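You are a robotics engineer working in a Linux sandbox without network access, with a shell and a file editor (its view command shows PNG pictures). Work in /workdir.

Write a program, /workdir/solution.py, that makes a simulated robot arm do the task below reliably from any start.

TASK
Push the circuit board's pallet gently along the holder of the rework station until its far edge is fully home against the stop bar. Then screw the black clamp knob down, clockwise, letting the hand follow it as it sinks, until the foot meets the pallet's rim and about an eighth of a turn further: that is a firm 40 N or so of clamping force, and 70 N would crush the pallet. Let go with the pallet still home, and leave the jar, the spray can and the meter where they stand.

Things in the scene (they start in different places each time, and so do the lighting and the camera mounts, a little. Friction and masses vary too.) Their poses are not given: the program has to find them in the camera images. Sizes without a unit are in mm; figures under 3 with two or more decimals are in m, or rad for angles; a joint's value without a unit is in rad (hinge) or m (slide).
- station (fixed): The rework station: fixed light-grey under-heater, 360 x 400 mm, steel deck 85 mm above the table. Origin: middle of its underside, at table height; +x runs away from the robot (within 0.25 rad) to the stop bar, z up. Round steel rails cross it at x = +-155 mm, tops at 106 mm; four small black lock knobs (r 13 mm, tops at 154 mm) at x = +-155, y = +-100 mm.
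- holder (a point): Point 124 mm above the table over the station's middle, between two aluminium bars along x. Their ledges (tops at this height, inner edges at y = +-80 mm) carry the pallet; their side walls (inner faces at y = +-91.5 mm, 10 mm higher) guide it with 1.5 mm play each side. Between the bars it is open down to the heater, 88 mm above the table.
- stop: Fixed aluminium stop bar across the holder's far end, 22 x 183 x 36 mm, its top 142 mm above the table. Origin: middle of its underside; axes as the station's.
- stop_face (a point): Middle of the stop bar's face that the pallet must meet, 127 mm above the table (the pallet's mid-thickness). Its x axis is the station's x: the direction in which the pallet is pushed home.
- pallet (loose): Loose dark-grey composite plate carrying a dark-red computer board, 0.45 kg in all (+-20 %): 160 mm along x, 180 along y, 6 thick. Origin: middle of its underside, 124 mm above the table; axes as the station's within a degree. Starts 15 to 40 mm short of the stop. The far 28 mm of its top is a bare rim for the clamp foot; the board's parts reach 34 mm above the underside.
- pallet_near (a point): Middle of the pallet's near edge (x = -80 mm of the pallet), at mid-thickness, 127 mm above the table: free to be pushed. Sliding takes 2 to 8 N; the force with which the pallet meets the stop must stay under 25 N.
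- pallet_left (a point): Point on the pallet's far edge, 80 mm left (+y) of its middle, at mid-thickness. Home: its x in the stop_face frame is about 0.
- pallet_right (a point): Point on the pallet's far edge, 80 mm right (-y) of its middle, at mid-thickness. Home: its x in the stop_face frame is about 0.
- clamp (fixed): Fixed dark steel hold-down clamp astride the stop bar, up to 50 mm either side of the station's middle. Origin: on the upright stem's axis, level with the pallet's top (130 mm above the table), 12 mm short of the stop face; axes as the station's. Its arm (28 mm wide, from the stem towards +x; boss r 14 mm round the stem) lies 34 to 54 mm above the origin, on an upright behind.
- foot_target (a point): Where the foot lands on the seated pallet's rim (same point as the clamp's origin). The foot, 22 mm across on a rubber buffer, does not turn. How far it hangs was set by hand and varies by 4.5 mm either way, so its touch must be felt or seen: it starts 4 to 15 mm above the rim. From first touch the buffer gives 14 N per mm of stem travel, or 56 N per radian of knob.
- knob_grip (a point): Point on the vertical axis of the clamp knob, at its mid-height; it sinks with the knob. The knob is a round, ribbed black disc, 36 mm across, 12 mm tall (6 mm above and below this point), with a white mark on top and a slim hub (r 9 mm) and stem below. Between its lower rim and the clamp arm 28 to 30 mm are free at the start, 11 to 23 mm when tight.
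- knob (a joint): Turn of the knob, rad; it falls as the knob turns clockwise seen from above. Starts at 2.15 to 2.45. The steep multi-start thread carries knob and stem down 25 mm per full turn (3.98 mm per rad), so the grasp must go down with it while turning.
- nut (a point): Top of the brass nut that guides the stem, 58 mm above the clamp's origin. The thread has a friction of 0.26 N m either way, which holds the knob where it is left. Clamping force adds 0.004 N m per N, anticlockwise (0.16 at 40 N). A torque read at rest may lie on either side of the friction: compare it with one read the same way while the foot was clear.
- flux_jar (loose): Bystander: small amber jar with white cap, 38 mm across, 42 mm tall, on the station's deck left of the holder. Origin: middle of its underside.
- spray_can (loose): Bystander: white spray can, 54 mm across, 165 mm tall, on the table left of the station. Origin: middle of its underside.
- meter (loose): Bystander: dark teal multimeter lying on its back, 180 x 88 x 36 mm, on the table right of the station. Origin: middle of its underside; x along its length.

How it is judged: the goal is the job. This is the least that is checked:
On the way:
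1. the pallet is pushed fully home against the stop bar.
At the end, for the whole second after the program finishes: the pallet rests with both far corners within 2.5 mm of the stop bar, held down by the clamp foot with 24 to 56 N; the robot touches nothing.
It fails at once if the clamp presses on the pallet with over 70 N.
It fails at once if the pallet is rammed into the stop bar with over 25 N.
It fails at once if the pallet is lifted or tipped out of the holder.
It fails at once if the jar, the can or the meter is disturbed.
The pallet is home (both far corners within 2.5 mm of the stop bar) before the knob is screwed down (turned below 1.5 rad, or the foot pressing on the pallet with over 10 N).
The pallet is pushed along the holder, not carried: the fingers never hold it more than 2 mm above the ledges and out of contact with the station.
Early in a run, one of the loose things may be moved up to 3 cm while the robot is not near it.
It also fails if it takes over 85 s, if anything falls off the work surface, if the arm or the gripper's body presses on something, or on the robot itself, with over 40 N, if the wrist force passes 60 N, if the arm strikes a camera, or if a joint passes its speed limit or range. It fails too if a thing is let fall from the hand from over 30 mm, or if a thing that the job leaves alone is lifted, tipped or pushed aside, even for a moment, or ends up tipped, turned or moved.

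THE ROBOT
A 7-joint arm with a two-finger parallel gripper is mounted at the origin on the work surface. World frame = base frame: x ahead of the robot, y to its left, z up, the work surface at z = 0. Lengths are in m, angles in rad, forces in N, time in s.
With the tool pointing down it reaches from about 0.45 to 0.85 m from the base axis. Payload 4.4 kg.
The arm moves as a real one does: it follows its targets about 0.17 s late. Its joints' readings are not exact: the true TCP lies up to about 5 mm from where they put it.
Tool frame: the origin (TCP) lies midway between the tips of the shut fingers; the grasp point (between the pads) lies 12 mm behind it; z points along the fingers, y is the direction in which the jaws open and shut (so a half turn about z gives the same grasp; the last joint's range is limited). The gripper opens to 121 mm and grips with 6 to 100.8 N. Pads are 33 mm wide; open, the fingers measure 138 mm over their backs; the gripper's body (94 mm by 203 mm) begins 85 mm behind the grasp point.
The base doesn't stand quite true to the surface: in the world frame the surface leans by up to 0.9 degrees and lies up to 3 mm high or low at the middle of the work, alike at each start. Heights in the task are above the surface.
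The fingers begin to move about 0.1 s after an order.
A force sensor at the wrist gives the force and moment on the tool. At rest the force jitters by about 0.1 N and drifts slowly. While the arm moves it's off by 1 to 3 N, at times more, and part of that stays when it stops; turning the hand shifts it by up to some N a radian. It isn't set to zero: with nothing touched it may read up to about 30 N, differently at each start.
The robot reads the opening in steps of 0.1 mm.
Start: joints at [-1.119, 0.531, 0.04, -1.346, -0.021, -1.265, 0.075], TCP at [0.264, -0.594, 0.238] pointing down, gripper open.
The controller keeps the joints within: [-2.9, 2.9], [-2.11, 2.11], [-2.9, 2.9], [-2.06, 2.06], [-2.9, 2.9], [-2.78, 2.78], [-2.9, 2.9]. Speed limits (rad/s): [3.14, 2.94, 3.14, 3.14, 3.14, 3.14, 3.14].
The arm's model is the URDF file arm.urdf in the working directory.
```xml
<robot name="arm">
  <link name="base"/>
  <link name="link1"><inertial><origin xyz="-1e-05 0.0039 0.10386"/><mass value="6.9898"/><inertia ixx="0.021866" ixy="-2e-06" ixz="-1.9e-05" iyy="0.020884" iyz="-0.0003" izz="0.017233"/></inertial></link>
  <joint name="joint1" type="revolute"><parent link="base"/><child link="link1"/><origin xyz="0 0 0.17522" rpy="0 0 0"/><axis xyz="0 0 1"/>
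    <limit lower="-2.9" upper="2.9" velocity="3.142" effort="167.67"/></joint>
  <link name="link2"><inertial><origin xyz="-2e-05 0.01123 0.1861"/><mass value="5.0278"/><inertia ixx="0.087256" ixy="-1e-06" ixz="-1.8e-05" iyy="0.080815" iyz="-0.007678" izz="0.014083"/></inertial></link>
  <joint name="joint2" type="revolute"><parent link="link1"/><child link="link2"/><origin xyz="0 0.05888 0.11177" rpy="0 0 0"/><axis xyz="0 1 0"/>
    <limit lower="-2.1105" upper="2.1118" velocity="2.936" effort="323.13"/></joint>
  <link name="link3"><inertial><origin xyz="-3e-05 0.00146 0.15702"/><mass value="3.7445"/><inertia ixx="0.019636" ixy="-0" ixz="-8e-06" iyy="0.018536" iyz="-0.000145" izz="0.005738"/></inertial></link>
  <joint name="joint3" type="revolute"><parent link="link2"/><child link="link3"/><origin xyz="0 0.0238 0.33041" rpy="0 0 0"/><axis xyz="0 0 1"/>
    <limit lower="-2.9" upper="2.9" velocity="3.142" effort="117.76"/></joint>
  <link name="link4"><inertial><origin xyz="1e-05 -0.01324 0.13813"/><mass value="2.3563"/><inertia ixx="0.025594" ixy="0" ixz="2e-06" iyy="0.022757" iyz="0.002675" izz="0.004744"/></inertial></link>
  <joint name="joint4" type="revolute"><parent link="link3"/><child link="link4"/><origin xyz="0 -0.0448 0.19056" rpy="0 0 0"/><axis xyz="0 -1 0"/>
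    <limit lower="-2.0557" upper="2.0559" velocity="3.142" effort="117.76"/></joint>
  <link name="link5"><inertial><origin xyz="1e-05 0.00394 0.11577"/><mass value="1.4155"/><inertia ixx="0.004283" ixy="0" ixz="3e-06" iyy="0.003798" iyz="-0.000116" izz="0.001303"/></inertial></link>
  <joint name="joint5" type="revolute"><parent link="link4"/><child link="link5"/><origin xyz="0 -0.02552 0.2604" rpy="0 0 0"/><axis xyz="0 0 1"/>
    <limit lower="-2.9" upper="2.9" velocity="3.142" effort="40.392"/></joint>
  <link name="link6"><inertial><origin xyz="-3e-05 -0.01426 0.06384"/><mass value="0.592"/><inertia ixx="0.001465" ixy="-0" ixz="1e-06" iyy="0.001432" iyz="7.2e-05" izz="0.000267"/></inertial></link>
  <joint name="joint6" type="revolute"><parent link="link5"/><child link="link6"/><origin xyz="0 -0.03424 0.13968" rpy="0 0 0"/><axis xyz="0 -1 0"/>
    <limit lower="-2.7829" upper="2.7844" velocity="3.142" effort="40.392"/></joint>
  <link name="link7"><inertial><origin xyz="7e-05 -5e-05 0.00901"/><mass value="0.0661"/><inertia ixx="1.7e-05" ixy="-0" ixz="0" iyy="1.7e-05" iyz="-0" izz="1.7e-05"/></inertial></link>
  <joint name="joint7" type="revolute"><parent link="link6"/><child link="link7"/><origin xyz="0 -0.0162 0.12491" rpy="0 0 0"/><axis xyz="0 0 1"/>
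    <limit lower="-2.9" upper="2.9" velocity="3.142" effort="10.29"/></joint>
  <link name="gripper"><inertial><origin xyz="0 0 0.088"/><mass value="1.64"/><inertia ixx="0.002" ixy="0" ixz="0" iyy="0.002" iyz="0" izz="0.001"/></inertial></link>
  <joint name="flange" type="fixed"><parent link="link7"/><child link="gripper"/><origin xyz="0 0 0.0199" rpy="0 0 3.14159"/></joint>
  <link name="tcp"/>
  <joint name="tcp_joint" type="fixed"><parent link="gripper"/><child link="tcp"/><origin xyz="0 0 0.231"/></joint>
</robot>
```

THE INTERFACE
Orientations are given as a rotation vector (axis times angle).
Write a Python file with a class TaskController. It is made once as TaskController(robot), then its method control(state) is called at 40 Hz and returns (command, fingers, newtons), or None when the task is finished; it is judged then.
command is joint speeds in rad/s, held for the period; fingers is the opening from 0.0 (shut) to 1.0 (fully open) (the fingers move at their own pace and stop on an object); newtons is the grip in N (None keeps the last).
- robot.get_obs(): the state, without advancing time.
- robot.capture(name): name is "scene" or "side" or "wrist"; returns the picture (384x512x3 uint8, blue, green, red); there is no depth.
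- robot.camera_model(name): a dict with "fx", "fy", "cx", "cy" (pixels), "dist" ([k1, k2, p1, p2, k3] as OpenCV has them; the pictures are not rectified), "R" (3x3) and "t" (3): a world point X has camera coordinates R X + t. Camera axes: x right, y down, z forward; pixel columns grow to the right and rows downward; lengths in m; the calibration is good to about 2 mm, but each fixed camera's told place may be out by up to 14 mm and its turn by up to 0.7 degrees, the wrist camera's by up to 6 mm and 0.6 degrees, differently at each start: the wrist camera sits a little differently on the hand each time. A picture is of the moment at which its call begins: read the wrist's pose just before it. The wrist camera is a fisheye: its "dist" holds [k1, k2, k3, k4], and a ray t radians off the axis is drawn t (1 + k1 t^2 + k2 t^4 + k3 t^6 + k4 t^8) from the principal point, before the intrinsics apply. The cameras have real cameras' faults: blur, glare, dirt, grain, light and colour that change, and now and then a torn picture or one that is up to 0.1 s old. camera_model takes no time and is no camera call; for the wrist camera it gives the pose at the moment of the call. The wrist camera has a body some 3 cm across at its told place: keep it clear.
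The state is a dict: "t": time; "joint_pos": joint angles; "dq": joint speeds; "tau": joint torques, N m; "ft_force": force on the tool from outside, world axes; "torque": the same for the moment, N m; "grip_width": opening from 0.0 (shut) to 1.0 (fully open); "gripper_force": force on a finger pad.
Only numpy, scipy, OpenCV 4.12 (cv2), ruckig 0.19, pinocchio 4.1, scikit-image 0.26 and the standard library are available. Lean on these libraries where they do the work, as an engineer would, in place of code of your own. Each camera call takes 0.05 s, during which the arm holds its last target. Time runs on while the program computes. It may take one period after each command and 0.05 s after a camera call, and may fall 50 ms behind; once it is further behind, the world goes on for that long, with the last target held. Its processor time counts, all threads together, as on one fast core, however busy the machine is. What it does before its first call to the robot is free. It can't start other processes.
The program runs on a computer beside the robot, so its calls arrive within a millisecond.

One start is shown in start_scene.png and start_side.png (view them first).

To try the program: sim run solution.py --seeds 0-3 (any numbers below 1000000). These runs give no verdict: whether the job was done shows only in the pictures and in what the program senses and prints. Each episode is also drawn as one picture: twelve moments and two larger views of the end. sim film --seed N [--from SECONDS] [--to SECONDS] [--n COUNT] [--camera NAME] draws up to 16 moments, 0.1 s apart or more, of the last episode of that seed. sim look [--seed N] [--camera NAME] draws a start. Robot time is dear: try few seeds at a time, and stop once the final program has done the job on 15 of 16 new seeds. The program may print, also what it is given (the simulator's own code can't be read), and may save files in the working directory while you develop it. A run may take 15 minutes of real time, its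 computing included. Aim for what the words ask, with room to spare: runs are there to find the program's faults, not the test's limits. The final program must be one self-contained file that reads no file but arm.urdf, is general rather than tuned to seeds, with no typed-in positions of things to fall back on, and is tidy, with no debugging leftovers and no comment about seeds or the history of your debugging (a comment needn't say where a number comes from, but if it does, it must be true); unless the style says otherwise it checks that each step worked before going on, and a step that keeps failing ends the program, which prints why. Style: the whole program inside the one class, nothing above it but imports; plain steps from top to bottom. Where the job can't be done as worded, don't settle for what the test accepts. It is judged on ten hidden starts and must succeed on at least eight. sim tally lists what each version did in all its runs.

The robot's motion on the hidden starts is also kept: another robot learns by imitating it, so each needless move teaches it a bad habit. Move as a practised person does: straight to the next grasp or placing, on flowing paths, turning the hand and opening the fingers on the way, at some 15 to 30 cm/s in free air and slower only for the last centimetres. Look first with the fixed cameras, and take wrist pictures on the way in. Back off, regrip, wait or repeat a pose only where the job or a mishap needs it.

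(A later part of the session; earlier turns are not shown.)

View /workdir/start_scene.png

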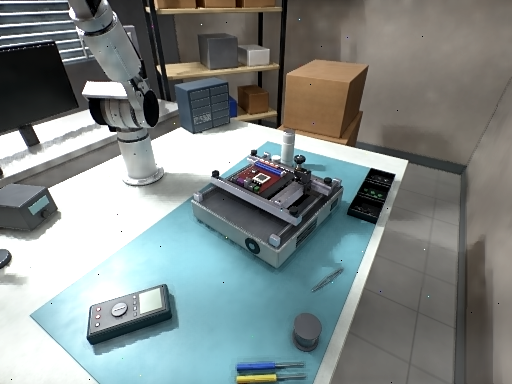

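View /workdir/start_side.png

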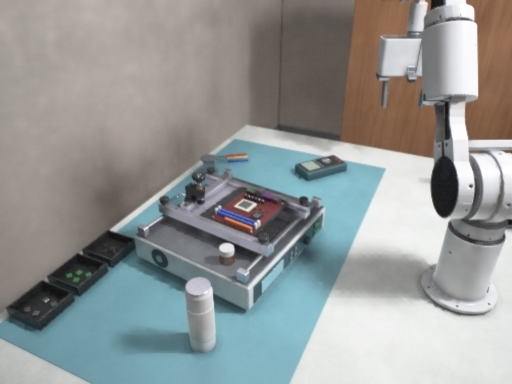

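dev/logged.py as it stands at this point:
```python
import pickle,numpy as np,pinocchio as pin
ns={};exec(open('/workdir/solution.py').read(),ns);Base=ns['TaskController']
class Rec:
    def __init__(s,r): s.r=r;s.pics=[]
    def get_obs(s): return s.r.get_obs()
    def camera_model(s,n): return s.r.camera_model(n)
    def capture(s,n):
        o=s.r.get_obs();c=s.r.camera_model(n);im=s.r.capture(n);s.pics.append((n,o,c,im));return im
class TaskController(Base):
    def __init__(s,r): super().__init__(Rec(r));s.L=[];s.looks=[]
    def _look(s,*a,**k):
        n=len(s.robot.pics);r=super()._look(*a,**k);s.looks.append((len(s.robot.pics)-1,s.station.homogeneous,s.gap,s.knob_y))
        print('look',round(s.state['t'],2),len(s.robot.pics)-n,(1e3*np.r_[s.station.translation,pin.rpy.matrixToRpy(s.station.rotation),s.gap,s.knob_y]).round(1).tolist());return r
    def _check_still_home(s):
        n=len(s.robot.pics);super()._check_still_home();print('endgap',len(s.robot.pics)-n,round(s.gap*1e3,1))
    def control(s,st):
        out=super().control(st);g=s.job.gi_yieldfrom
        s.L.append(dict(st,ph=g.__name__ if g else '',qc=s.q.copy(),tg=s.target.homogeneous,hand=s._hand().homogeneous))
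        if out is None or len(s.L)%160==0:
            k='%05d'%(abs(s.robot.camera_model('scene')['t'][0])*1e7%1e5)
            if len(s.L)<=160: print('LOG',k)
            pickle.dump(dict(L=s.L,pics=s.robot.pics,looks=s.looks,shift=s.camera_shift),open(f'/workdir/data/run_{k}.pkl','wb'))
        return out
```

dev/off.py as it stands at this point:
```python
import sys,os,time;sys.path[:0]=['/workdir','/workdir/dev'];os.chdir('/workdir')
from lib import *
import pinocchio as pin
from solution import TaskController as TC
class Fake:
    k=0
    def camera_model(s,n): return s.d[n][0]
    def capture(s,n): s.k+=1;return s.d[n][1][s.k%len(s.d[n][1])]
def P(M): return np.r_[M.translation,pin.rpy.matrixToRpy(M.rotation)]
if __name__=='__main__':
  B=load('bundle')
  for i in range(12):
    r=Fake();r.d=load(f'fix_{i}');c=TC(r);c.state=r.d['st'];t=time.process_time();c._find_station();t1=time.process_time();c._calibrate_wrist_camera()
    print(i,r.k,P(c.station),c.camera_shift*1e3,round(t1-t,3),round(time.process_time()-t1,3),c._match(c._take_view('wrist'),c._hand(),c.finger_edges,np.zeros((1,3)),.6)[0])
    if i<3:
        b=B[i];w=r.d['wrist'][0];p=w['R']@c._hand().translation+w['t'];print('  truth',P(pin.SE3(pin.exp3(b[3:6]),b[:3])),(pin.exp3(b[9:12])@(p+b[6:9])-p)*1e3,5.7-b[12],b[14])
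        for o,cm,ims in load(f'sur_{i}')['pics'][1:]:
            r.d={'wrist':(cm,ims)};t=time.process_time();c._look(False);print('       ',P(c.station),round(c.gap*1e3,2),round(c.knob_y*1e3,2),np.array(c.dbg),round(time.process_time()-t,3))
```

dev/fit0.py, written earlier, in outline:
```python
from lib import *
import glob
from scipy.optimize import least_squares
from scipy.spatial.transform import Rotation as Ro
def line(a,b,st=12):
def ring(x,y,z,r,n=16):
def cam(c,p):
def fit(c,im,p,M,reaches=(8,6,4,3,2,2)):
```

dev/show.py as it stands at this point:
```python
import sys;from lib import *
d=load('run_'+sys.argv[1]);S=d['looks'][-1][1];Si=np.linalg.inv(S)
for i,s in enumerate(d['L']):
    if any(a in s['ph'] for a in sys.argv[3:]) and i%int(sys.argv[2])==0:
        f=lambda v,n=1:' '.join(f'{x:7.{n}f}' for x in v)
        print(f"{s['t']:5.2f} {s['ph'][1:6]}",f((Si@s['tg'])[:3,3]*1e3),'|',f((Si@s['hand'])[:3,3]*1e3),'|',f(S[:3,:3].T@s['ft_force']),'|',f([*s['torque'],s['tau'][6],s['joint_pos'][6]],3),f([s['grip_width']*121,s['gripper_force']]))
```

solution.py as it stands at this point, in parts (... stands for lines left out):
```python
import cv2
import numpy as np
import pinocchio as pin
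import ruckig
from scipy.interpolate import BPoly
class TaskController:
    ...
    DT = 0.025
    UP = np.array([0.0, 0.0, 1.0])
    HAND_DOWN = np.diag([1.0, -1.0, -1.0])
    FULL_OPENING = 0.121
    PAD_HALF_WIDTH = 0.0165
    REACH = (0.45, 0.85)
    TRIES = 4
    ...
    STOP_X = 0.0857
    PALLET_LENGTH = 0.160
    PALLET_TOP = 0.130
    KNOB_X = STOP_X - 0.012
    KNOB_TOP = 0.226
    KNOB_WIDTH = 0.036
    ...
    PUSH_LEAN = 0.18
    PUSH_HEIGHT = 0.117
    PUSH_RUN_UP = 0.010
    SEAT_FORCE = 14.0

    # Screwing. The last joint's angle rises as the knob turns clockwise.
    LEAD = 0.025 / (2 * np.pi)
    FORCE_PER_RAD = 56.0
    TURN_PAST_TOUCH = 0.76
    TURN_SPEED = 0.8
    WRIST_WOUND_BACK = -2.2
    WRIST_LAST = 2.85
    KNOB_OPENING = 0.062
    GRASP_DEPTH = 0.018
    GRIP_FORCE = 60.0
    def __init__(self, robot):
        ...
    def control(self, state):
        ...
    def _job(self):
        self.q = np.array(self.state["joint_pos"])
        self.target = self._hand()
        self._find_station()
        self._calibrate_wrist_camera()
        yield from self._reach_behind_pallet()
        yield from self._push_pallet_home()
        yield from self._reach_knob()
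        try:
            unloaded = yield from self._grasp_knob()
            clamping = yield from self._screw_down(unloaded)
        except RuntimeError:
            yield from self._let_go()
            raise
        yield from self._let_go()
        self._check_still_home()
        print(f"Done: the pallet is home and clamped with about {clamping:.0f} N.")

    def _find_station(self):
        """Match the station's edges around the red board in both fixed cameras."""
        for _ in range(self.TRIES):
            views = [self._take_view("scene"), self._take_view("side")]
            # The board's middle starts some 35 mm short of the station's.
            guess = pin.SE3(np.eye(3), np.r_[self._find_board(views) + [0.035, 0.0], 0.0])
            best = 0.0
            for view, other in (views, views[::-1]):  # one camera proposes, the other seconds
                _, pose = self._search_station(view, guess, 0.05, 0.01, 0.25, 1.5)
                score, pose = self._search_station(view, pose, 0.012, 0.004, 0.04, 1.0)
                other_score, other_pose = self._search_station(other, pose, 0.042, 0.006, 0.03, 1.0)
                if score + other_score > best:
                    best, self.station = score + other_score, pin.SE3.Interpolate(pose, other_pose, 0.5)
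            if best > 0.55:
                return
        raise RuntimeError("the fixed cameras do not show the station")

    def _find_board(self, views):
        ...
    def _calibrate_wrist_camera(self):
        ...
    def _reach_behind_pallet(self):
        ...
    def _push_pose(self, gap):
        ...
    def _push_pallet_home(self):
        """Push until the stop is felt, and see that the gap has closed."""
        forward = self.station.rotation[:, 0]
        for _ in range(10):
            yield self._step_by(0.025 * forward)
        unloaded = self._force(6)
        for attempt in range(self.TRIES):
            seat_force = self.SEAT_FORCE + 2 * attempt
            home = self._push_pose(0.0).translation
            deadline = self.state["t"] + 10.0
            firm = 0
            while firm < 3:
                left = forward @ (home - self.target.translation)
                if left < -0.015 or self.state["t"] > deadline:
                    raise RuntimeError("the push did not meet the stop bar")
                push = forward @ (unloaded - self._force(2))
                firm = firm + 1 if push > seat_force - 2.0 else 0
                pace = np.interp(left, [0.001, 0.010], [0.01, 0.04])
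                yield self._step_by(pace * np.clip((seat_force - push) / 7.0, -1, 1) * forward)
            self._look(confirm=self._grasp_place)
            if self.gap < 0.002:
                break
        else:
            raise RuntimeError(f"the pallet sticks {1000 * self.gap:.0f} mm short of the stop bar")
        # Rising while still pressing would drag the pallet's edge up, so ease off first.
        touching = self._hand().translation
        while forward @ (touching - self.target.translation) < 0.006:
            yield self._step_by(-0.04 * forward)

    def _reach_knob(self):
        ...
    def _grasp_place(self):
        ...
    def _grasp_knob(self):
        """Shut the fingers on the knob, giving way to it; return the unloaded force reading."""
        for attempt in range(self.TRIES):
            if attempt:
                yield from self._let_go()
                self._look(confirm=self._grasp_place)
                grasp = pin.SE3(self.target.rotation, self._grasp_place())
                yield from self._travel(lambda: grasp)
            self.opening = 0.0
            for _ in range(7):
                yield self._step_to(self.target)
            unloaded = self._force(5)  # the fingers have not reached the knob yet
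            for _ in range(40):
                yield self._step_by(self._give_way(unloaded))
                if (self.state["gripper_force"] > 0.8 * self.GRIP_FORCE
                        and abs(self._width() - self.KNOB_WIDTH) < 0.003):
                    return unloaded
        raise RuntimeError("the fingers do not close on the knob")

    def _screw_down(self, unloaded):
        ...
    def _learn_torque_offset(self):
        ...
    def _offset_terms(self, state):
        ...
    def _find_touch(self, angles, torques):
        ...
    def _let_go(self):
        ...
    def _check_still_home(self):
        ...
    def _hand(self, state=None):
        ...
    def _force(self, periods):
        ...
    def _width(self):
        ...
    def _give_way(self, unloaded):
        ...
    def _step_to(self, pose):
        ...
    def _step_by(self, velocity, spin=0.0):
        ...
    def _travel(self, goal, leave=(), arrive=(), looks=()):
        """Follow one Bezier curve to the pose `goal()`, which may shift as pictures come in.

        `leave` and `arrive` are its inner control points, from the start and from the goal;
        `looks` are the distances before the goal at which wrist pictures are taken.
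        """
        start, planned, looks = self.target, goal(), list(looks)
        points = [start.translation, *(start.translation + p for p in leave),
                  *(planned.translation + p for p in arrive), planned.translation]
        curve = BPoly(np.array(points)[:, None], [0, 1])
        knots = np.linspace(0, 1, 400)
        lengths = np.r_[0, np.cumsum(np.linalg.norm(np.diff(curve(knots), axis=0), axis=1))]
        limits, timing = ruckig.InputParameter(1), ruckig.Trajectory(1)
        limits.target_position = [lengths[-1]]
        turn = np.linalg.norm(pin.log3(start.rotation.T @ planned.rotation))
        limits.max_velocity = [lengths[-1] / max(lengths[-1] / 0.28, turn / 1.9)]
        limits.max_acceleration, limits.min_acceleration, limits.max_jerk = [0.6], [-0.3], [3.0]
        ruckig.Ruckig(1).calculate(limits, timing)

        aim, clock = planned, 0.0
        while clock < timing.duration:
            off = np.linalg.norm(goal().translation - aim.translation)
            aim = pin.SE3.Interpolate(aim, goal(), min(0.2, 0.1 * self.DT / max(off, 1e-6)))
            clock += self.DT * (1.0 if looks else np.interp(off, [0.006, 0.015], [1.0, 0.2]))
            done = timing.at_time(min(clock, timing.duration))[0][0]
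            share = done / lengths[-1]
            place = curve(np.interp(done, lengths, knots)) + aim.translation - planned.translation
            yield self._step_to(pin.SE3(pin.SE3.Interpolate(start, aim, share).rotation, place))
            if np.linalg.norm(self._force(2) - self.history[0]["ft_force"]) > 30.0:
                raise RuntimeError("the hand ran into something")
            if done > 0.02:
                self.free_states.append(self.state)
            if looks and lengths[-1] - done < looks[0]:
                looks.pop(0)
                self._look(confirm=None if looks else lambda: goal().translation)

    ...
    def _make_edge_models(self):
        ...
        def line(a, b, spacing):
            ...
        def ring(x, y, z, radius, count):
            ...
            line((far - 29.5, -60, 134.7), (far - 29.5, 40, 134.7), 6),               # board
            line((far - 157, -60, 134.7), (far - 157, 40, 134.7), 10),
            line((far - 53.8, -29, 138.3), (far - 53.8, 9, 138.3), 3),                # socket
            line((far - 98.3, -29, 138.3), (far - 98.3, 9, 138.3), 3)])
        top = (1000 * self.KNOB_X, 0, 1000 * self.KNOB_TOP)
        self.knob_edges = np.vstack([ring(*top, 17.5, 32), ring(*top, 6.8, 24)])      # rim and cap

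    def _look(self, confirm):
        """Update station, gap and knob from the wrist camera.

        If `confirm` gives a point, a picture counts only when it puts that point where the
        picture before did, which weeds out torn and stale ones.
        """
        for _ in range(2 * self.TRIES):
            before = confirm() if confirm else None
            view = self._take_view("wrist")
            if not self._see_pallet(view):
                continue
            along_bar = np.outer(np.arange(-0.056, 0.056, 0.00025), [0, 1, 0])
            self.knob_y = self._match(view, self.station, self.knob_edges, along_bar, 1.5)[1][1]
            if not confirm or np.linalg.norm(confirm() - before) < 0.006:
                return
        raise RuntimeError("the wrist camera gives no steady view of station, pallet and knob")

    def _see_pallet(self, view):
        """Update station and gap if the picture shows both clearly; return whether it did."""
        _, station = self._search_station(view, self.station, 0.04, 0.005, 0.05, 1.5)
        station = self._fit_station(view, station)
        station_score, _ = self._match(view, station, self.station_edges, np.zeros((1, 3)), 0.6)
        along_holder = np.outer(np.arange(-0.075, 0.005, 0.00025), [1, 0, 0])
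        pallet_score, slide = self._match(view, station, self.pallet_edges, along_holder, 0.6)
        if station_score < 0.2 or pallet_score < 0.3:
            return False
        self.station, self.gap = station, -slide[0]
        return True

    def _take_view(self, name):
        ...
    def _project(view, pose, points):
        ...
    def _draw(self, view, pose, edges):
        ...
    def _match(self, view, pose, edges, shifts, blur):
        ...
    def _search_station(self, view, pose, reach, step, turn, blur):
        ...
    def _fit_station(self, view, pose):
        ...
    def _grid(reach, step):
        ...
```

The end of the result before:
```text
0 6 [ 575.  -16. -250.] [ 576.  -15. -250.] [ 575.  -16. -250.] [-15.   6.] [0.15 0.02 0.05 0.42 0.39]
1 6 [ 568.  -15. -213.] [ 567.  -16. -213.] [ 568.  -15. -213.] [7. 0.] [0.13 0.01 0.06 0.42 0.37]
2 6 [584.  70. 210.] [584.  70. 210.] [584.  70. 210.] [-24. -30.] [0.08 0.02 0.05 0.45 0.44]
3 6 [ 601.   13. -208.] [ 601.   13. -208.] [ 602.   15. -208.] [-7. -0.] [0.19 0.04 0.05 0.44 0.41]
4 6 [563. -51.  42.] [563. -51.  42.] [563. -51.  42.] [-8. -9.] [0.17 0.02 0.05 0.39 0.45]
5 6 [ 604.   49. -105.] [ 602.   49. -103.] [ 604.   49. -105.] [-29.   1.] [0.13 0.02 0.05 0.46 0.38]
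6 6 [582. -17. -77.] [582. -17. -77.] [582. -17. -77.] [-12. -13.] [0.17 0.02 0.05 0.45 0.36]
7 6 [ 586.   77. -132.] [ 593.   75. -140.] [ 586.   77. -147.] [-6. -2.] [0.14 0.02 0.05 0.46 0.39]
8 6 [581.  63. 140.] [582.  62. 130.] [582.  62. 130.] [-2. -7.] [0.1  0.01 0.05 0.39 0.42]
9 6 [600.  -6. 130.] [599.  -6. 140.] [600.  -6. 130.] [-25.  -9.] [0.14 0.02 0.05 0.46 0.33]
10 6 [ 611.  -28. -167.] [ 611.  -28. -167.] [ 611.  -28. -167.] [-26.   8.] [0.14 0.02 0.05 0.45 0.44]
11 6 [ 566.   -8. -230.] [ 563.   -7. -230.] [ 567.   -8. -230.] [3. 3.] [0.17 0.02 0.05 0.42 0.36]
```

```bash
cd /workdir; sed -i "s/# The board's middle starts some 35 mm short of the station's./# The board lies a few centimetres short of the station's middle./; s/\[0.035, 0.0\]/[0.045, 0.0]/; s/guess, 0.05, 0.01/guess, 0.06, 0.01/" solution.py
sim run dev/logged.py --seeds 6 | tee o.txt; grep -q Done o.txt && sim run dev/logged.py --seeds 9-11 | tee -a o.txt;  python dev/tq.py $(grep -oP 'LOG \K\d+' o.txt)
```

View /workdir/pics/w.png

```text
seed 6: ran (15.0 s)
  peaks (forces smoothed over 0.04 s; joint_speed as a share of its limit): {'wrist_N': 17.49, 'joint_speed': 0.61}
  printed:
    look 2.38 1 [589.8, -21.6, 3.0, 13.3, -1.6, -52.2, 22.7, 18.3]
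    look 2.77 1 [589.9, -24.1, 4.9, 1.0, -5.6, -55.8, 23.0, 13.8]
    LOG 74357
    look 5.38 1 [589.7, -25.4, 6.3, 7.1, -3.5, -62.0, -0.8, 14.0]
    endgap 1 1.5
    Done: the pallet is home and clamped with about 31 N.
seed 6 drawn, picture: /workdir/pics/film_29_6.png
1 run
seed 9: ran (16.4 s)
  peaks (forces smoothed over 0.04 s; joint_speed as a share of its limit): {'wrist_N': 16.86, 'joint_speed': 0.56}
  printed:
    look 2.38 1 [608.2, -36.8, 4.0, -7.4, 7.3, 150.2, 39.0, 45.3]
    look 2.77 1 [610.2, -35.0, 3.2, -7.9, -9.3, 142.5, 38.7, 42.8]
    LOG 17913
    look 5.72 1 [610.6, -35.3, 4.5, -4.7, -14.3, 135.4, -0.0, 42.8]
    endgap 1 -0.5
    Done: the pallet is home and clamped with about 32 N.
seed 10: ran (14.4 s)
  peaks (forces smoothed over 0.04 s; joint_speed as a share of its limit): {'wrist_N': 16.8, 'joint_speed': 0.65}
  printed:
    look 2.42 1 [613.6, -46.4, 1.7, 9.7, -7.5, -169.9, 28.7, -33.2]
    look 2.83 1 [614.5, -44.9, -1.1, 4.6, -9.7, -171.8, 29.0, -36.7]
    LOG 24973
    look 5.53 1 [614.2, -46.0, -0.5, 9.0, -8.3, -176.3, -0.0, -36.7]
    endgap 1 1.2
    Done: the pallet is home and clamped with about 33 N.
seed 11: ran (14.92 s)
  peaks (forces smoothed over 0.04 s; joint_speed as a share of its limit): {'wrist_N': 17.48, 'joint_speed': 0.62}
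  printed:
    look 2.45 1 [559.8, -3.4, 0.5, -8.2, -7.2, -229.8, 13.0, 40.5]
    look 2.85 1 [562.7, -0.8, -2.1, -9.6, -5.1, -231.2, 15.2, 43.5]
    LOG 14775
    look 5.35 1 [563.8, -0.9, -0.9, -4.6, -8.4, -236.4, -0.3, 43.5]
    endgap 1 1.0
    Done: the pallet is home and clamped with about 33 N.
seed 9 drawn, picture: /workdir/pics/film_32_9.png
seed 10 drawn, picture: /workdir/pics/film_32_10.png
seed 11 drawn, picture: /workdir/pics/film_32_11.png
3 run
data/run_74357.pkl [-0.0418 -0.7588  0.3987  0.0381 -0.0451  0.0929  0.2276] [0.0059 1.1237 1.0662 1.1717] [-0.0037 -0.3017  0.4007 -1.3287]
data/run_17913.pkl [-0.0187  0.2174 -0.0637  0.0032  0.1153  0.2121 -0.1484] [0.0049 0.8395 1.0156 1.0876] [ 0.0048  1.7478 -2.1019  0.4612]
data/run_24973.pkl [ 0.0073 -0.5134  0.9632  0.1972  0.4063  0.5085  0.2367] [0.0064 0.8886 0.9307 0.9786] [-0.0168  1.6483 -1.9692 -2.8675]
data/run_14775.pkl [-0.0018  0.141   0.1184  0.0341  0.2071  0.0195 -0.0047] [0.0043 1.0305 1.0002 1.1376] [ 0.0028 -0.1925  0.0811 -0.0161]
```

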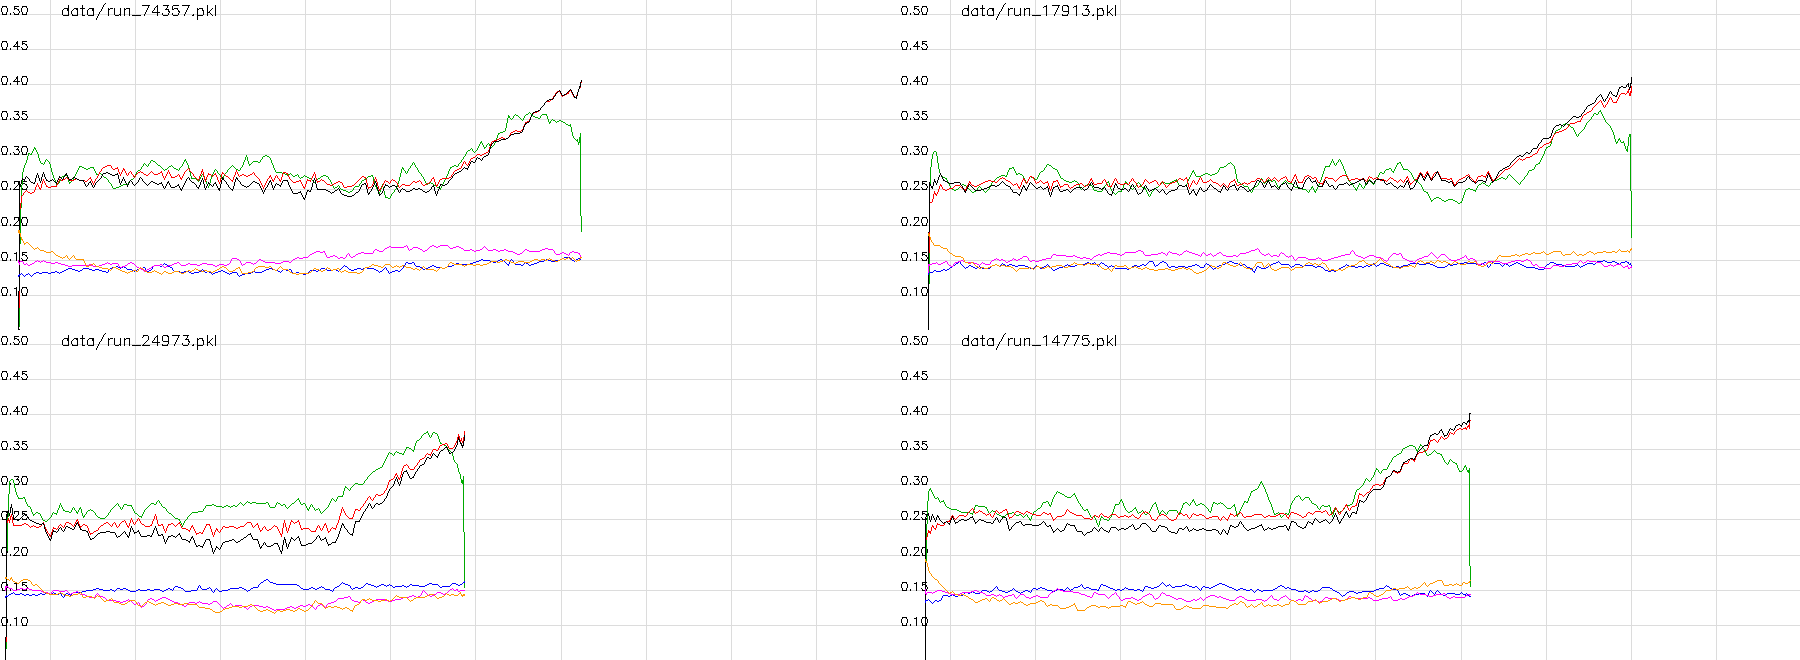

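```bash
cd /workdir; cat > dev/slip.py <<'E'
from off import *
from fit0 import rect
def mark(c,v,im,ky,zs):
    g=c._grid(.006,.0003);sc,sh=max((c._match(v,c.station,c.knob_edges,g+[0,ky,z],.7) for z in zs),key=lambda a:a[0])
    a=np.arange(0,2*np.pi,.01);r=np.arange(.009,.0151,.001)[:,None];C=np.array([c.KNOB_X,0,c.KNOB_TOP])+sh
    u=c._project(v,c.station,C+np.dstack([r*np.cos(a),r*np.sin(a),0*r*a])).astype(np.float32)
    p=cv2.remap(im.astype(np.float32).mean(2),u,None,cv2.INTER_CUBIC).mean(0);w=np.maximum(p-(p.max()+np.median(p))/2,0)
    return np.angle((w*np.exp(1j*a)).sum())
T=[]
for k in sys.argv[1:]:
    d=load('run_'+k);r=Fake();c=TC(r);c.camera_shift=d['shift'];i,S,gap,ky=d['looks'][-1];c.station=pin.SE3(S);L=d['L']
    sc=[s for s in L if s['ph'] in('_screw_down','_let_go') and s['grip_width']*121<35.8];turn=sc[-1]['joint_pos'][6]-sc[0]['joint_pos'][6];A=[];row=[];G=[]
    for j,z in((i,0),(-1,-turn*c.LEAD)):
        n,o,cm,im=d['pics'][j];r.d={n:(cm,[im])};v=c._take_view(n);c._see_pallet(v);A.append(mark(c,v,im,ky,[z]));G.append(c.gap*1e3)
        t=rect(dict(v,R=v['R']@c.station.rotation,t=v['t']+v['R']@c.station.translation),im,131,-20,120,-100,100,2.5);cv2.line(t,(264,0),(264,20),(0,0,255));cv2.line(t,(264,480),(264,500),(0,0,255));row.append(t)
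    T.append(np.vstack(row));kt=(A[0]-A[1])%(2*np.pi)
    ps=[s for s in L if s['ph']=='_push_pallet_home'];f=np.array([s['ft_force']@S[:3,0] for s in ps]);f=f[4:10].mean()-f;x=np.array([(np.linalg.inv(S)@s['hand'])[0,3] for s in ps])*1e3
    print(k,'start %.2f hand %.3f knob %.3f ratio %.3f'%(A[0],turn,kt,kt/turn),'gaps',np.round(G,1),'slide %.1f peak %.1f at x %.1f'%(np.median(f[(x>x.max()-10)&(x<x.max()-2)]),f.max(),x.max()),'pics',len(d['pics']))
cv2.imwrite('pics/w.png',np.hstack(T[:6]))
E
python dev/slip.py $(grep -oP 'LOG \K\d+' o.txt); python dev/show.py 14775 1 screw let | tail -62 | head -34
```

View /workdir/pics/w.png

View /workdir/pics/film_32_11.png

```text
74357 start 2.35 hand 3.307 knob 3.227 ratio 0.976 gaps [-0.8  1.5] slide 0.7 peak 14.0 at x -93.6 pics 8
17913 start 2.39 hand 4.135 knob 4.071 ratio 0.984 gaps [-0.  -0.5] slide 0.6 peak 13.5 at x -93.9 pics 8
24973 start 2.29 hand 2.698 knob 2.657 ratio 0.985 gaps [-0.   1.2] slide 1.1 peak 14.2 at x -93.5 pics 8
14775 start 2.20 hand 3.206 knob 3.166 ratio 0.987 gaps [-0.3  1. ] slide 1.1 peak 14.0 at x -93.1 pics 8
12.03 screw    75.2    41.9   196.3 |    75.9    41.6   198.1 |   -15.5     3.8    -6.6 |  -0.264   0.130   0.382   0.538   0.783    35.2    60.0
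12.05 screw    75.2    41.9   196.3 |    75.9    41.5   198.1 |   -16.1     3.2    -7.6 |  -0.257   0.135   0.381   0.509   0.803    35.2    60.0
12.07 screw    75.2    41.8   196.2 |    75.8    41.5   198.0 |   -14.4     3.4    -7.1 |  -0.258   0.143   0.390   0.567   0.823    35.2    60.0
12.10 screw    75.2    41.8   196.2 |    75.8    41.5   197.9 |   -15.5     3.4    -6.9 |  -0.257   0.151   0.388   0.525   0.843    35.2    60.0
12.12 screw    75.2    41.8   196.1 |    75.8    41.5   197.9 |   -14.6     3.9    -6.3 |  -0.267   0.153   0.379   0.471   0.863    35.2    60.0
12.15 screw    75.2    41.8   196.1 |    75.8    41.4   197.8 |   -15.6     3.5    -6.5 |  -0.270   0.150   0.384   0.550   0.883    35.2    60.0
12.18 screw    75.2    41.8   196.1 |    75.8    41.4   197.7 |   -16.0     3.8    -7.9 |  -0.275   0.157   0.376   0.544   0.903    35.2    60.0
12.20 screw    75.2    41.7   196.0 |    75.8    41.4   197.7 |   -15.2     2.8    -8.0 |  -0.263   0.159   0.375   0.512   0.922    35.2    60.0
12.22 screw    75.2    41.7   196.0 |    75.8    41.4   197.6 |   -15.4     2.5    -7.9 |  -0.268   0.166   0.380   0.496   0.941    35.2    60.0
12.25 screw    75.2    41.7   196.0 |    75.8    41.4   197.5 |   -15.3     2.9    -8.1 |  -0.267   0.168   0.373   0.501   0.958    35.2    60.0
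12.28 screw    75.2    41.7   196.0 |    75.8    41.3   197.5 |   -15.7     2.6    -7.6 |  -0.270   0.169   0.376   0.497   0.975    35.2    60.0
12.30 screw    75.2    41.6   196.0 |    75.8    41.3   197.5 |   -15.6     2.6    -8.4 |  -0.262   0.173   0.377   0.517   0.990    35.2    60.0
12.32 screw    75.2    41.6   196.0 |    75.8    41.3   197.4 |   -15.1     2.6    -8.4 |  -0.249   0.174   0.372   0.523   1.003    35.2    60.0
12.35 screw    75.2    41.6   196.1 |    75.8    41.3   197.4 |   -15.6     2.6    -7.6 |  -0.239   0.162   0.372   0.526   1.015    35.2    60.0
12.38 screw    75.2    41.5   196.1 |    75.8    41.3   197.3 |   -16.0     2.9    -8.0 |  -0.224   0.161   0.371   0.434   1.024    35.2    60.0
12.40 screw    75.2    41.5   196.1 |    75.8    41.2   197.3 |   -15.4     3.0    -7.9 |  -0.200   0.152   0.367   0.502   1.032    35.2    60.0
12.43 screw    75.2    41.5   196.1 |    75.7    41.2   197.3 |   -15.7     3.1    -7.9 |  -0.184   0.163   0.371   0.515   1.039    35.2    60.0
12.45 let_g    75.2    41.5   196.1 |    75.8    41.2   197.3 |   -16.2     3.4    -7.8 |  -0.171   0.167   0.371   0.534   1.044    35.2    60.0
12.47 let_g    75.2    41.5   196.1 |    75.7    41.2   197.3 |   -16.0     3.4    -7.8 |  -0.155   0.174   0.366   0.488   1.047    35.2    60.0
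12.50 let_g    75.2    41.5   196.1 |    75.8    41.2   197.3 |   -16.2     3.0    -7.6 |  -0.141   0.187   0.370   0.507   1.050    35.2    60.0
12.53 let_g    75.2    41.5   196.1 |    75.7    41.2   197.2 |   -16.4     3.0    -7.4 |  -0.132   0.198   0.377   0.502   1.053    35.2    60.0
12.55 let_g    75.2    41.5   196.1 |    75.8    41.2   197.2 |   -16.3     3.2    -7.2 |  -0.129   0.202   0.376   0.473   1.054    35.2    60.0
12.57 let_g    75.2    41.5   196.1 |    75.7    41.2   197.2 |   -15.2     2.3   -10.0 |  -0.434   0.211   0.019   0.141   1.056    36.5     0.7
12.60 let_g    75.2    41.5   196.1 |    75.8    41.2   197.1 |   -15.2     5.1    -9.8 |   0.078   0.085  -0.013   0.108   1.058    38.8     0.0
12.62 let_g    75.2    41.5   196.1 |    75.8    41.2   197.0 |   -15.0     5.2   -10.1 |   0.072   0.031  -0.011   0.130   1.059    41.9     0.0
12.65 let_g    75.2    41.5   196.2 |    75.9    41.2   196.9 |   -15.1     5.1   -10.1 |   0.035   0.036  -0.010   0.158   1.059    45.3     0.0
12.68 let_g    75.2    41.5   196.3 |    75.8    41.3   196.9 |   -15.2     5.5   -10.4 |   0.106   0.043  -0.012   0.147   1.059    49.2     0.0
12.70 let_g    75.2    41.5   196.6 |    75.8    41.2   196.8 |   -14.9     4.7   -10.4 |   0.038   0.050  -0.019   0.170   1.060    53.0     0.0
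12.72 let_g    75.2    41.5   197.1 |    75.8    41.2   196.8 |   -15.1     5.1   -10.3 |   0.070   0.044  -0.007   0.164   1.060    56.7     0.0
12.75 let_g    75.2    41.5   197.8 |    75.8    41.2   196.8 |   -15.0     5.2   -10.3 |   0.073   0.040  -0.014   0.163   1.060    58.8     0.0
12.78 let_g    75.2    41.5   198.8 |    75.8    41.2   196.8 |   -15.1     4.9   -10.3 |   0.045   0.049  -0.020   0.137   1.060    60.1     0.0
12.80 let_g    75.2    41.5   200.1 |    75.8    41.2   196.8 |   -15.0     5.2   -10.2 |   0.084   0.043  -0.015   0.114   1.060    60.9     0.0
12.82 let_g    75.2    41.5   201.8 |    75.8    41.2   196.8 |   -14.9     5.1   -10.1 |   0.045   0.049  -0.012   0.109   1.060    61.4     0.0
12.85 let_g    75.3    41.5   203.8 |    75.8    41.2   196.8 |   -14.7     5.4   -10.3 |   0.068   0.006  -0.012   0.108   1.060    61.6     0.0
```

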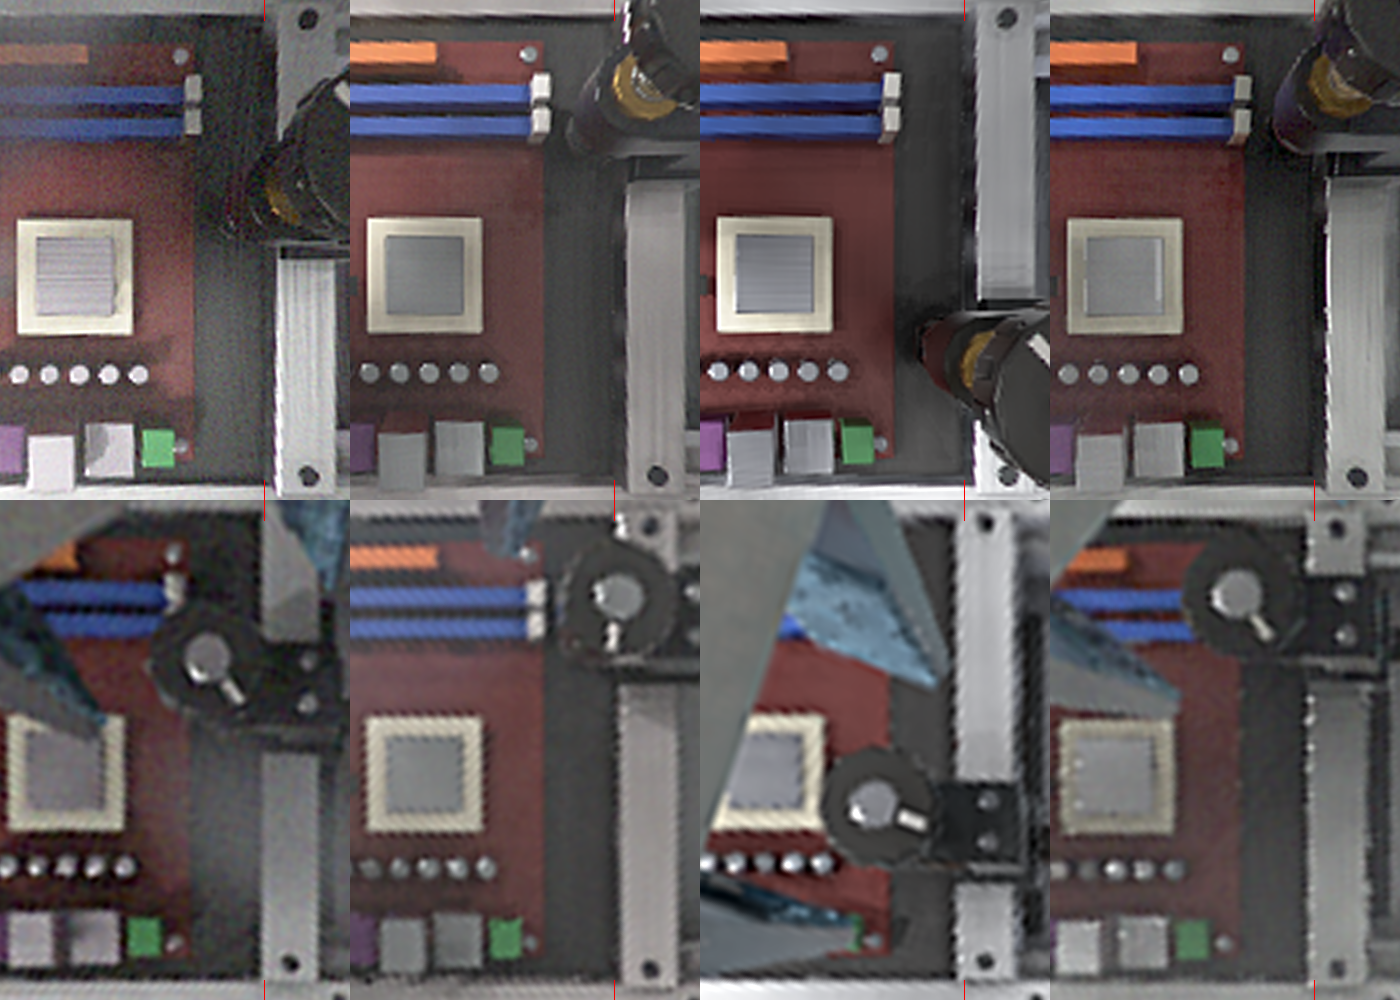

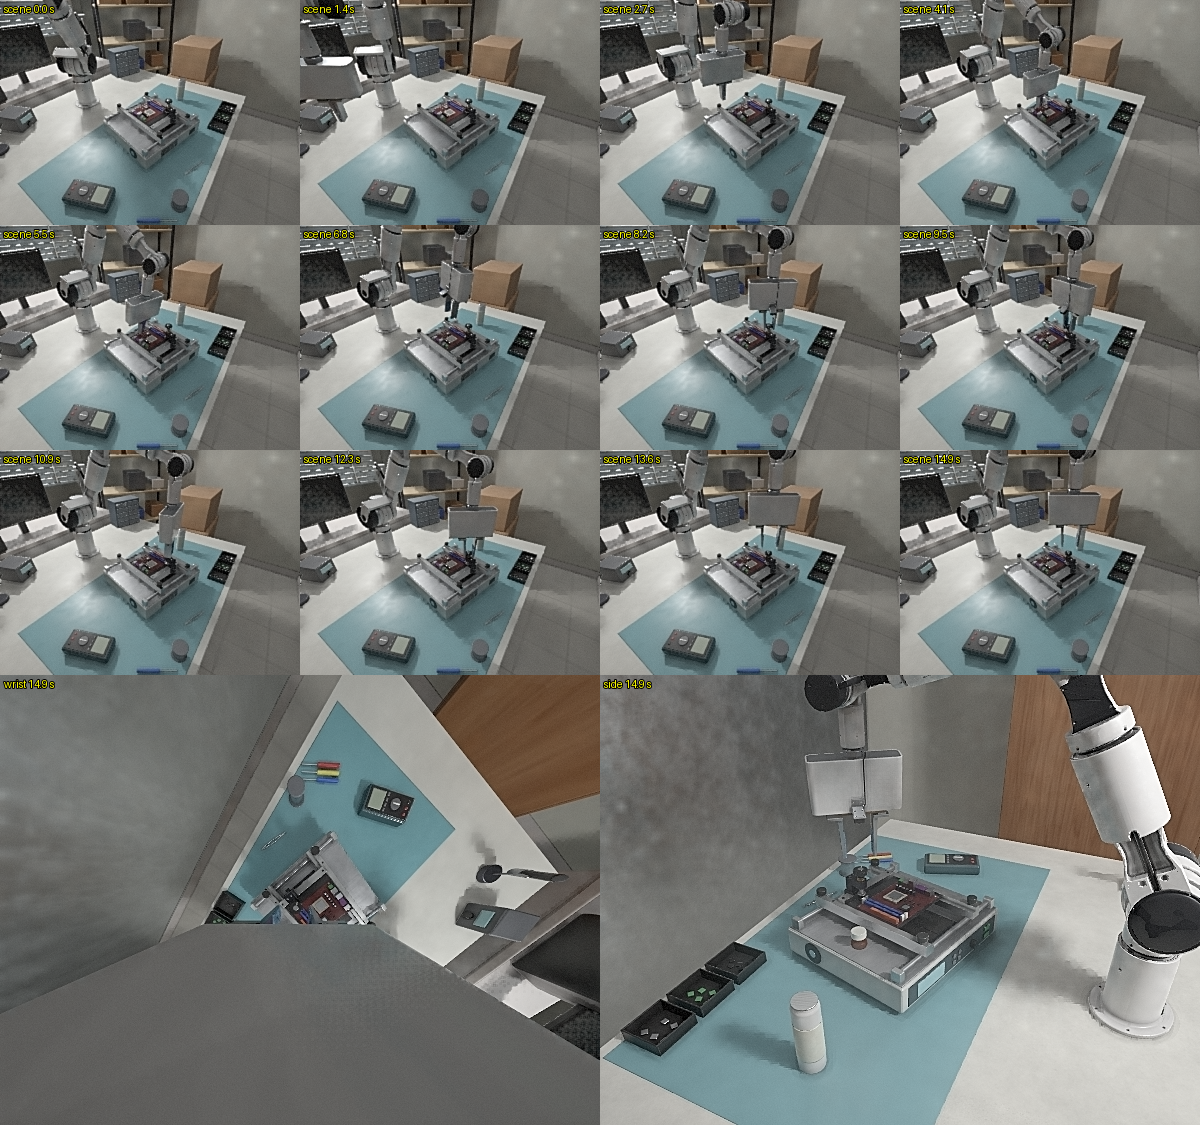

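```bash
cd /workdir; python - <<'E'
s=open('solution.py').read()
def R(a,b):
    global s
    assert a in s,a; s=s.replace(a,b)
def B(a,b,new):
    global s
    i=s.index(a);j=s.index(b,i);s=s[:i]+new+s[j:]
R("TURN_PAST_TOUCH = 0.76","TURN_PAST_TOUCH = 0.8")
R('home and clamped with about {clamping:.0f} N.','home and clamped, with {clamping:.0f} N by the knob\'s torque.')
B("    def _look(self","    def _see_pallet",'''    def _look(self):
        """Update station, gap and knob from one wrist picture; return whether it was clear."""
        view = self._take_view("wrist")
        if not self._see_pallet(view):
            return False
        along_bar = np.outer(np.arange(-0.056, 0.056, 0.00025), [0, 1, 0])
        _, shift = self._match(view, self.station, self.knob_edges, along_bar, 1.5)
        self.knob_y = shift[1]
        return True

    def _confirm(self, place):
        """Look until a picture leaves `place()` where it was: torn and stale pictures do not."""
        for _ in range(2 * self.TRIES):
            before = place()
            if self._look() and np.linalg.norm(place() - before) < 0.006:
                return
        raise RuntimeError("the wrist camera gives no steady view of station, pallet and knob")

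''')
R("self._look(confirm=self._grasp_place)","self._confirm(self._grasp_place)")
R('''                self._look(confirm=None if looks else lambda: goal().translation)
''','''                if looks:
                    self._look()
                else:
                    self._confirm(lambda: goal().translation)
''')
open('solution.py','w').write(s)
open('dev/fault.py','w').write(open('dev/logged.py').read()+'''
Logged=TaskController
class TaskController(Logged):
    n=0;fake=True
    def _see_pallet(s,v):
        r=super()._see_pallet(v);s.n+=1
        if s.n==1: s.gap-=.03
        return r
    def _width(s): return super()._width()-(.01 if s.fake else 0)
    def _let_go(s):
        s.fake=False;yield from super()._let_go()
''')
E
sim run dev/fault.py --seeds 8 | tee o.txt;  python dev/show.py $(grep -oP 'LOG \K\d+' o.txt) 4 reach push | cut -c1-90 | tail -66
cat > dev/marg.py <<'E'
from off import *
for k in sys.argv[1:]:
    d=load('run_'+k);r=Fake();c=TC(r);c.camera_shift=d['shift'];o=[]
    for i,S,gap,ky in d['looks'][-2:]:
        n,_,cm,im=d['pics'][i];r.d={n:(cm,[im])};v=c._take_view(n);S=pin.SE3(S);y=np.arange(-.056,.056,.00025);x=np.arange(-.075,.005,.00025)
        m=lambda E,a,ax,b:c._match(v,S,E,np.outer(a,ax),b)[0]
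        o.append(np.round([m(c.station_edges,[0],[0,0,0],.6),m(c.pallet_edges,x,[1,0,0],.6),m(c.pallet_edges,x[abs(x+gap)>.005],[1,0,0],.6),m(c.knob_edges,y,[0,1,0],1.5),m(c.knob_edges,y[abs(y-ky)>.007],[0,1,0],1.5)],2))
    print(k,*o)
E
python dev/marg.py 74357 17913 24973 14775 07213 82869 75361 48245 50686
```

```text
seed 8: ran (17.77 s)
  peaks (forces smoothed over 0.04 s; joint_speed as a share of its limit): {'wrist_N': 17.72, 'joint_speed': 0.63}
  printed:
    look 2.58 1 [575.4, 73.7, 3.3, -2.7, 7.8, 146.5, 7.2, -7.2]
    look 2.98 1 [577.0, 76.5, 1.6, -9.5, 0.9, 144.1, 38.5, -9.7]
    look 2.98 1 [577.1, 76.4, 1.7, -10.5, 1.0, 143.0, 38.5, -10.2]
    LOG 04843
    look 6.08 1 [576.8, 76.3, 2.8, -5.8, -5.1, 137.2, -0.3, -11.0]
    look 10.75 1 [580.4, 78.6, 1.6, 5.4, -24.7, 136.7, -0.8, -10.7]
    endgap 1 2.5
    Done: the pallet is home and clamped, with 35 N by the knob's torque.
seed 8 drawn, picture: /workdir/pics/film_33_8.png
1 run
 1.70 reach  -251.2  -322.7   250.3 |  -273.5  -369.5   253.7 |     0.0     2.0    13.9 | 
 1.80 reach  -238.8  -297.7   248.6 |  -261.1  -344.5   252.6 |     2.2     2.1    15.6 | 
 1.90 reach  -226.5  -272.7   246.5 |  -248.8  -319.8   251.3 |     1.8     0.7    13.7 | 
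 2.00 reach  -214.1  -247.7   243.9 |  -236.2  -295.1   249.5 |     1.2     1.6    13.7 | 
 2.10 reach  -201.8  -222.7   240.7 |  -223.6  -270.2   247.3 |     1.7     2.7    11.9 | 
 2.20 reach  -189.6  -197.8   236.8 |  -211.3  -245.2   244.6 |     1.7     0.2    14.8 | 
 2.30 reach  -177.4  -173.1   232.2 |  -199.0  -220.3   241.8 |     2.5     0.2    15.6 | 
 2.40 reach  -165.3  -148.4   226.6 |  -186.9  -195.3   238.0 |     3.8     2.0    13.8 | 
 2.50 reach  -153.3  -124.1   219.7 |  -175.8  -170.2   232.9 |     2.6     0.1    13.2 | 
 2.65 reach  -144.8   -96.4   212.6 |  -158.1  -133.6   223.6 |     3.0     2.3    11.8 | 
 2.75 reach  -138.0   -68.9   204.1 |  -150.3  -114.3   217.8 |    -0.6     0.3    13.1 | 
 2.85 reach  -130.4   -47.4   193.2 |  -144.1   -91.5   212.0 |     1.3    -2.0    14.3 | 
 2.95 reach  -123.6   -30.9   180.8 |  -136.9   -67.2   203.8 |     3.3     0.9    13.2 | 
 3.15 reach  -132.2   -26.9   177.7 |  -126.1   -34.6   184.4 |     2.8     3.2    13.0 | 
 3.25 reach  -140.7   -22.6   174.1 |  -126.7   -30.1   180.7 |     3.6     0.9    13.3 | 
 3.35 reach  -143.1   -13.4   162.9 |  -133.6   -26.5   177.7 |     2.9     0.3    13.8 | 
 3.45 reach  -142.7    -6.4   149.9 |  -139.4   -20.8   172.5 |     0.5     1.3    15.0 | 
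 3.55 reach  -142.2    -2.7   138.7 |  -141.0   -12.9   162.4 |     1.9     2.2    14.1 | 
 3.65 reach  -142.1    -1.2   129.9 |  -141.5    -6.5   149.5 |     2.7     0.8    15.3 | 
 3.75 reach  -142.2    -0.7   124.1 |  -141.8    -2.9   138.0 |     2.9     0.3    14.3 | 
 3.85 reach  -142.4    -0.7   121.2 |  -141.9    -1.4   129.6 |     3.8    -0.0    13.0 | 
 3.95 reach  -142.4    -0.7   120.8 |  -142.0    -0.9   124.5 |     3.4     0.9    13.6 | 
 4.05 push_  -139.9    -0.7   120.8 |  -141.9    -0.8   122.2 |     2.0     1.5    14.1 | 
 4.15 push_  -137.4    -0.7   120.7 |  -141.5    -0.9   121.6 |     1.5     0.8    14.1 | 
 4.25 push_  -134.2    -0.6   120.6 |  -138.8    -0.7   121.3 |     2.4     0.8    13.9 | 
 4.35 push_  -130.2    -0.6   120.5 |  -136.1    -0.6   121.2 |     1.9     1.4    14.1 | 
 4.45 push_  -126.2    -0.6   120.4 |  -132.7    -0.5   121.1 |     2.7     0.6    14.5 | 
 4.55 push_  -122.2    -0.6   120.3 |  -129.2    -0.3   120.9 |     0.6     1.5    16.1 | 
 4.65 push_  -118.2    -0.5   120.2 |  -125.1    -0.2   120.8 |     1.3     1.3    16.1 | 
 4.75 push_  -114.2    -0.5   120.1 |  -121.1    -0.2   120.8 |     1.5     1.4    15.2 | 
 4.85 push_  -110.2    -0.5   120.0 |  -117.0    -0.3   120.7 |     1.8     1.4    16.9 | 
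 4.95 push_  -106.2    -0.5   119.9 |  -113.0    -0.4   120.6 |     0.8     1.8    16.1 | 
 5.05 push_  -102.2    -0.4   119.8 |  -109.0    -0.5   120.5 |     0.8     1.2    16.3 | 
 5.15 push_   -99.2    -0.4   119.7 |  -105.0    -0.5   120.4 |     1.3     0.2    15.9 | 
 5.25 push_   -97.1    -0.4   119.7 |  -101.4    -0.6   120.2 |     1.7     1.5    15.4 | 
 5.35 push_   -95.6    -0.4   119.6 |   -98.6    -0.5   120.1 |     0.7     1.0    15.5 | 
 5.45 push_   -94.5    -0.4   119.6 |   -96.5    -0.5   120.1 |     1.4     1.1    15.9 | 
 5.55 push_   -93.5    -0.4   119.6 |   -95.2    -0.6   120.1 |    -0.5     0.8    16.1 | 
 5.65 push_   -92.5    -0.4   119.5 |   -95.2    -0.6   120.1 |    -3.1     1.5    17.5 | 
 5.75 push_   -91.5    -0.4   119.5 |   -95.1    -0.6   120.1 |    -5.6     1.7    19.0 | 
 5.85 push_   -90.7    -0.4   119.5 |   -95.1    -0.6   120.1 |    -7.8     1.9    20.9 | 
 5.95 push_   -90.2    -0.4   119.5 |   -95.1    -0.6   120.1 |    -9.6     2.3    22.6 | 
 6.05 push_   -89.9    -0.4   119.5 |   -95.1    -0.6   120.1 |   -11.5     2.2    23.8 | 
 6.20 push_   -93.9    -0.4   119.6 |   -95.1    -0.6   120.1 |   -11.9     2.6    24.9 | 
 6.30 push_   -97.9    -0.4   119.7 |   -95.1    -0.6   120.1 |    -7.4     2.7    25.2 | 
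 6.40 push_  -101.9    -0.4   119.8 |   -95.3    -0.6   120.0 |    -0.1     1.6    18.3 | 
 6.50 reach  -102.0    -0.4   120.3 |   -96.9    -0.7   120.0 |     2.9     0.4    14.5 | 
 6.60 reach  -102.3    -0.4   123.8 |   -99.9    -0.9   120.4 |     2.2     1.0    14.3 | 
 6.70 reach  -102.9    -0.4   132.7 |  -100.6    -1.0   121.6 |     2.9     1.2    12.9 | 
 6.80 reach  -102.7    -0.4   147.7 |  -101.9    -1.2   125.9 |     1.8     1.5    13.4 | 
 6.90 reach   -99.4    -0.4   168.4 |  -103.0    -1.2   135.6 |     1.3     1.2    13.8 | 
 7.00 reach   -90.9    -0.8   191.9 |  -101.9    -1.2   151.3 |     3.4     2.4    13.8 | 
 7.10 reach   -77.2    -1.5   214.4 |   -97.1    -1.2   172.2 |     2.1     3.9    13.8 | 
 7.20 reach   -59.4    -2.4   233.9 |   -87.2    -1.5   195.1 |    -0.0     2.8    15.3 | 
 7.30 reach   -38.5    -3.5   250.2 |   -72.9    -2.0   216.9 |     4.0     1.6    12.7 | 
 7.40 reach   -15.4    -4.8   262.8 |   -54.9    -2.7   236.2 |    -1.0     2.5    12.4 | 
 7.50 reach     9.5    -6.2   271.0 |   -34.0    -3.1   252.4 |     2.6     5.0    19.3 | 
 7.60 reach    33.7    -7.6   273.1 |   -10.8    -4.1   264.5 |     2.5     3.8    16.2 | 
 7.70 reach    54.2    -8.9   267.5 |    13.6    -6.0   271.8 |     2.5     4.3    14.9 | 
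 7.80 reach    67.2    -9.7   254.8 |    36.7    -7.4   272.3 |     4.3     5.2    17.7 | 
 7.90 reach    72.4   -10.1   240.3 |    54.5    -8.8   265.1 |     3.8     3.5    14.4 | 
 8.00 reach    73.9   -10.3   228.0 |    65.8    -9.7   252.5 |     3.0     4.6    15.3 | 
 8.10 reach    74.1   -10.4   218.6 |    71.7   -10.2   239.7 |     1.9     5.4    15.2 | 
 8.20 reach    74.0   -10.4   212.2 |    73.7   -10.4   228.6 |     1.0     2.0    15.0 | 
 8.30 reach    73.9   -10.4   208.7 |    74.2   -10.5   220.0 |     3.1     3.5    14.9 | 
 8.40 reach    73.9   -10.4   208.0 |    74.3   -10.6   214.1 |     2.3     3.7    13.7 | 
74357 [0.57 0.83 0.39 0.39 0.13] [0.42 0.59 0.16 0.55 0.1 ]
17913 [0.61 0.81 0.52 0.3  0.09] [0.42 0.63 0.13 0.43 0.14]
24973 [0.6  0.9  0.42 0.43 0.12] [0.48 0.62 0.16 0.59 0.09]
14775 [0.54 0.81 0.33 0.44 0.17] [0.42 0.65 0.17 0.49 0.11]
07213 [0.53 0.85 0.33 0.34 0.19] [0.42 0.68 0.15 0.52 0.17]
82869 [0.55 0.84 0.37 0.38 0.15] [0.44 0.62 0.08 0.49 0.04]
75361 [0.58 0.86 0.43 0.49 0.24] [0.47 0.66 0.37 0.53 0.14]
48245 [0.6  0.85 0.35 0.45 0.19] [0.47 0.69 0.15 0.58 0.24]
50686 [0.62 0.82 0.59 0.45 0.21] [0.44 0.7  0.21 0.57 0.25]
```

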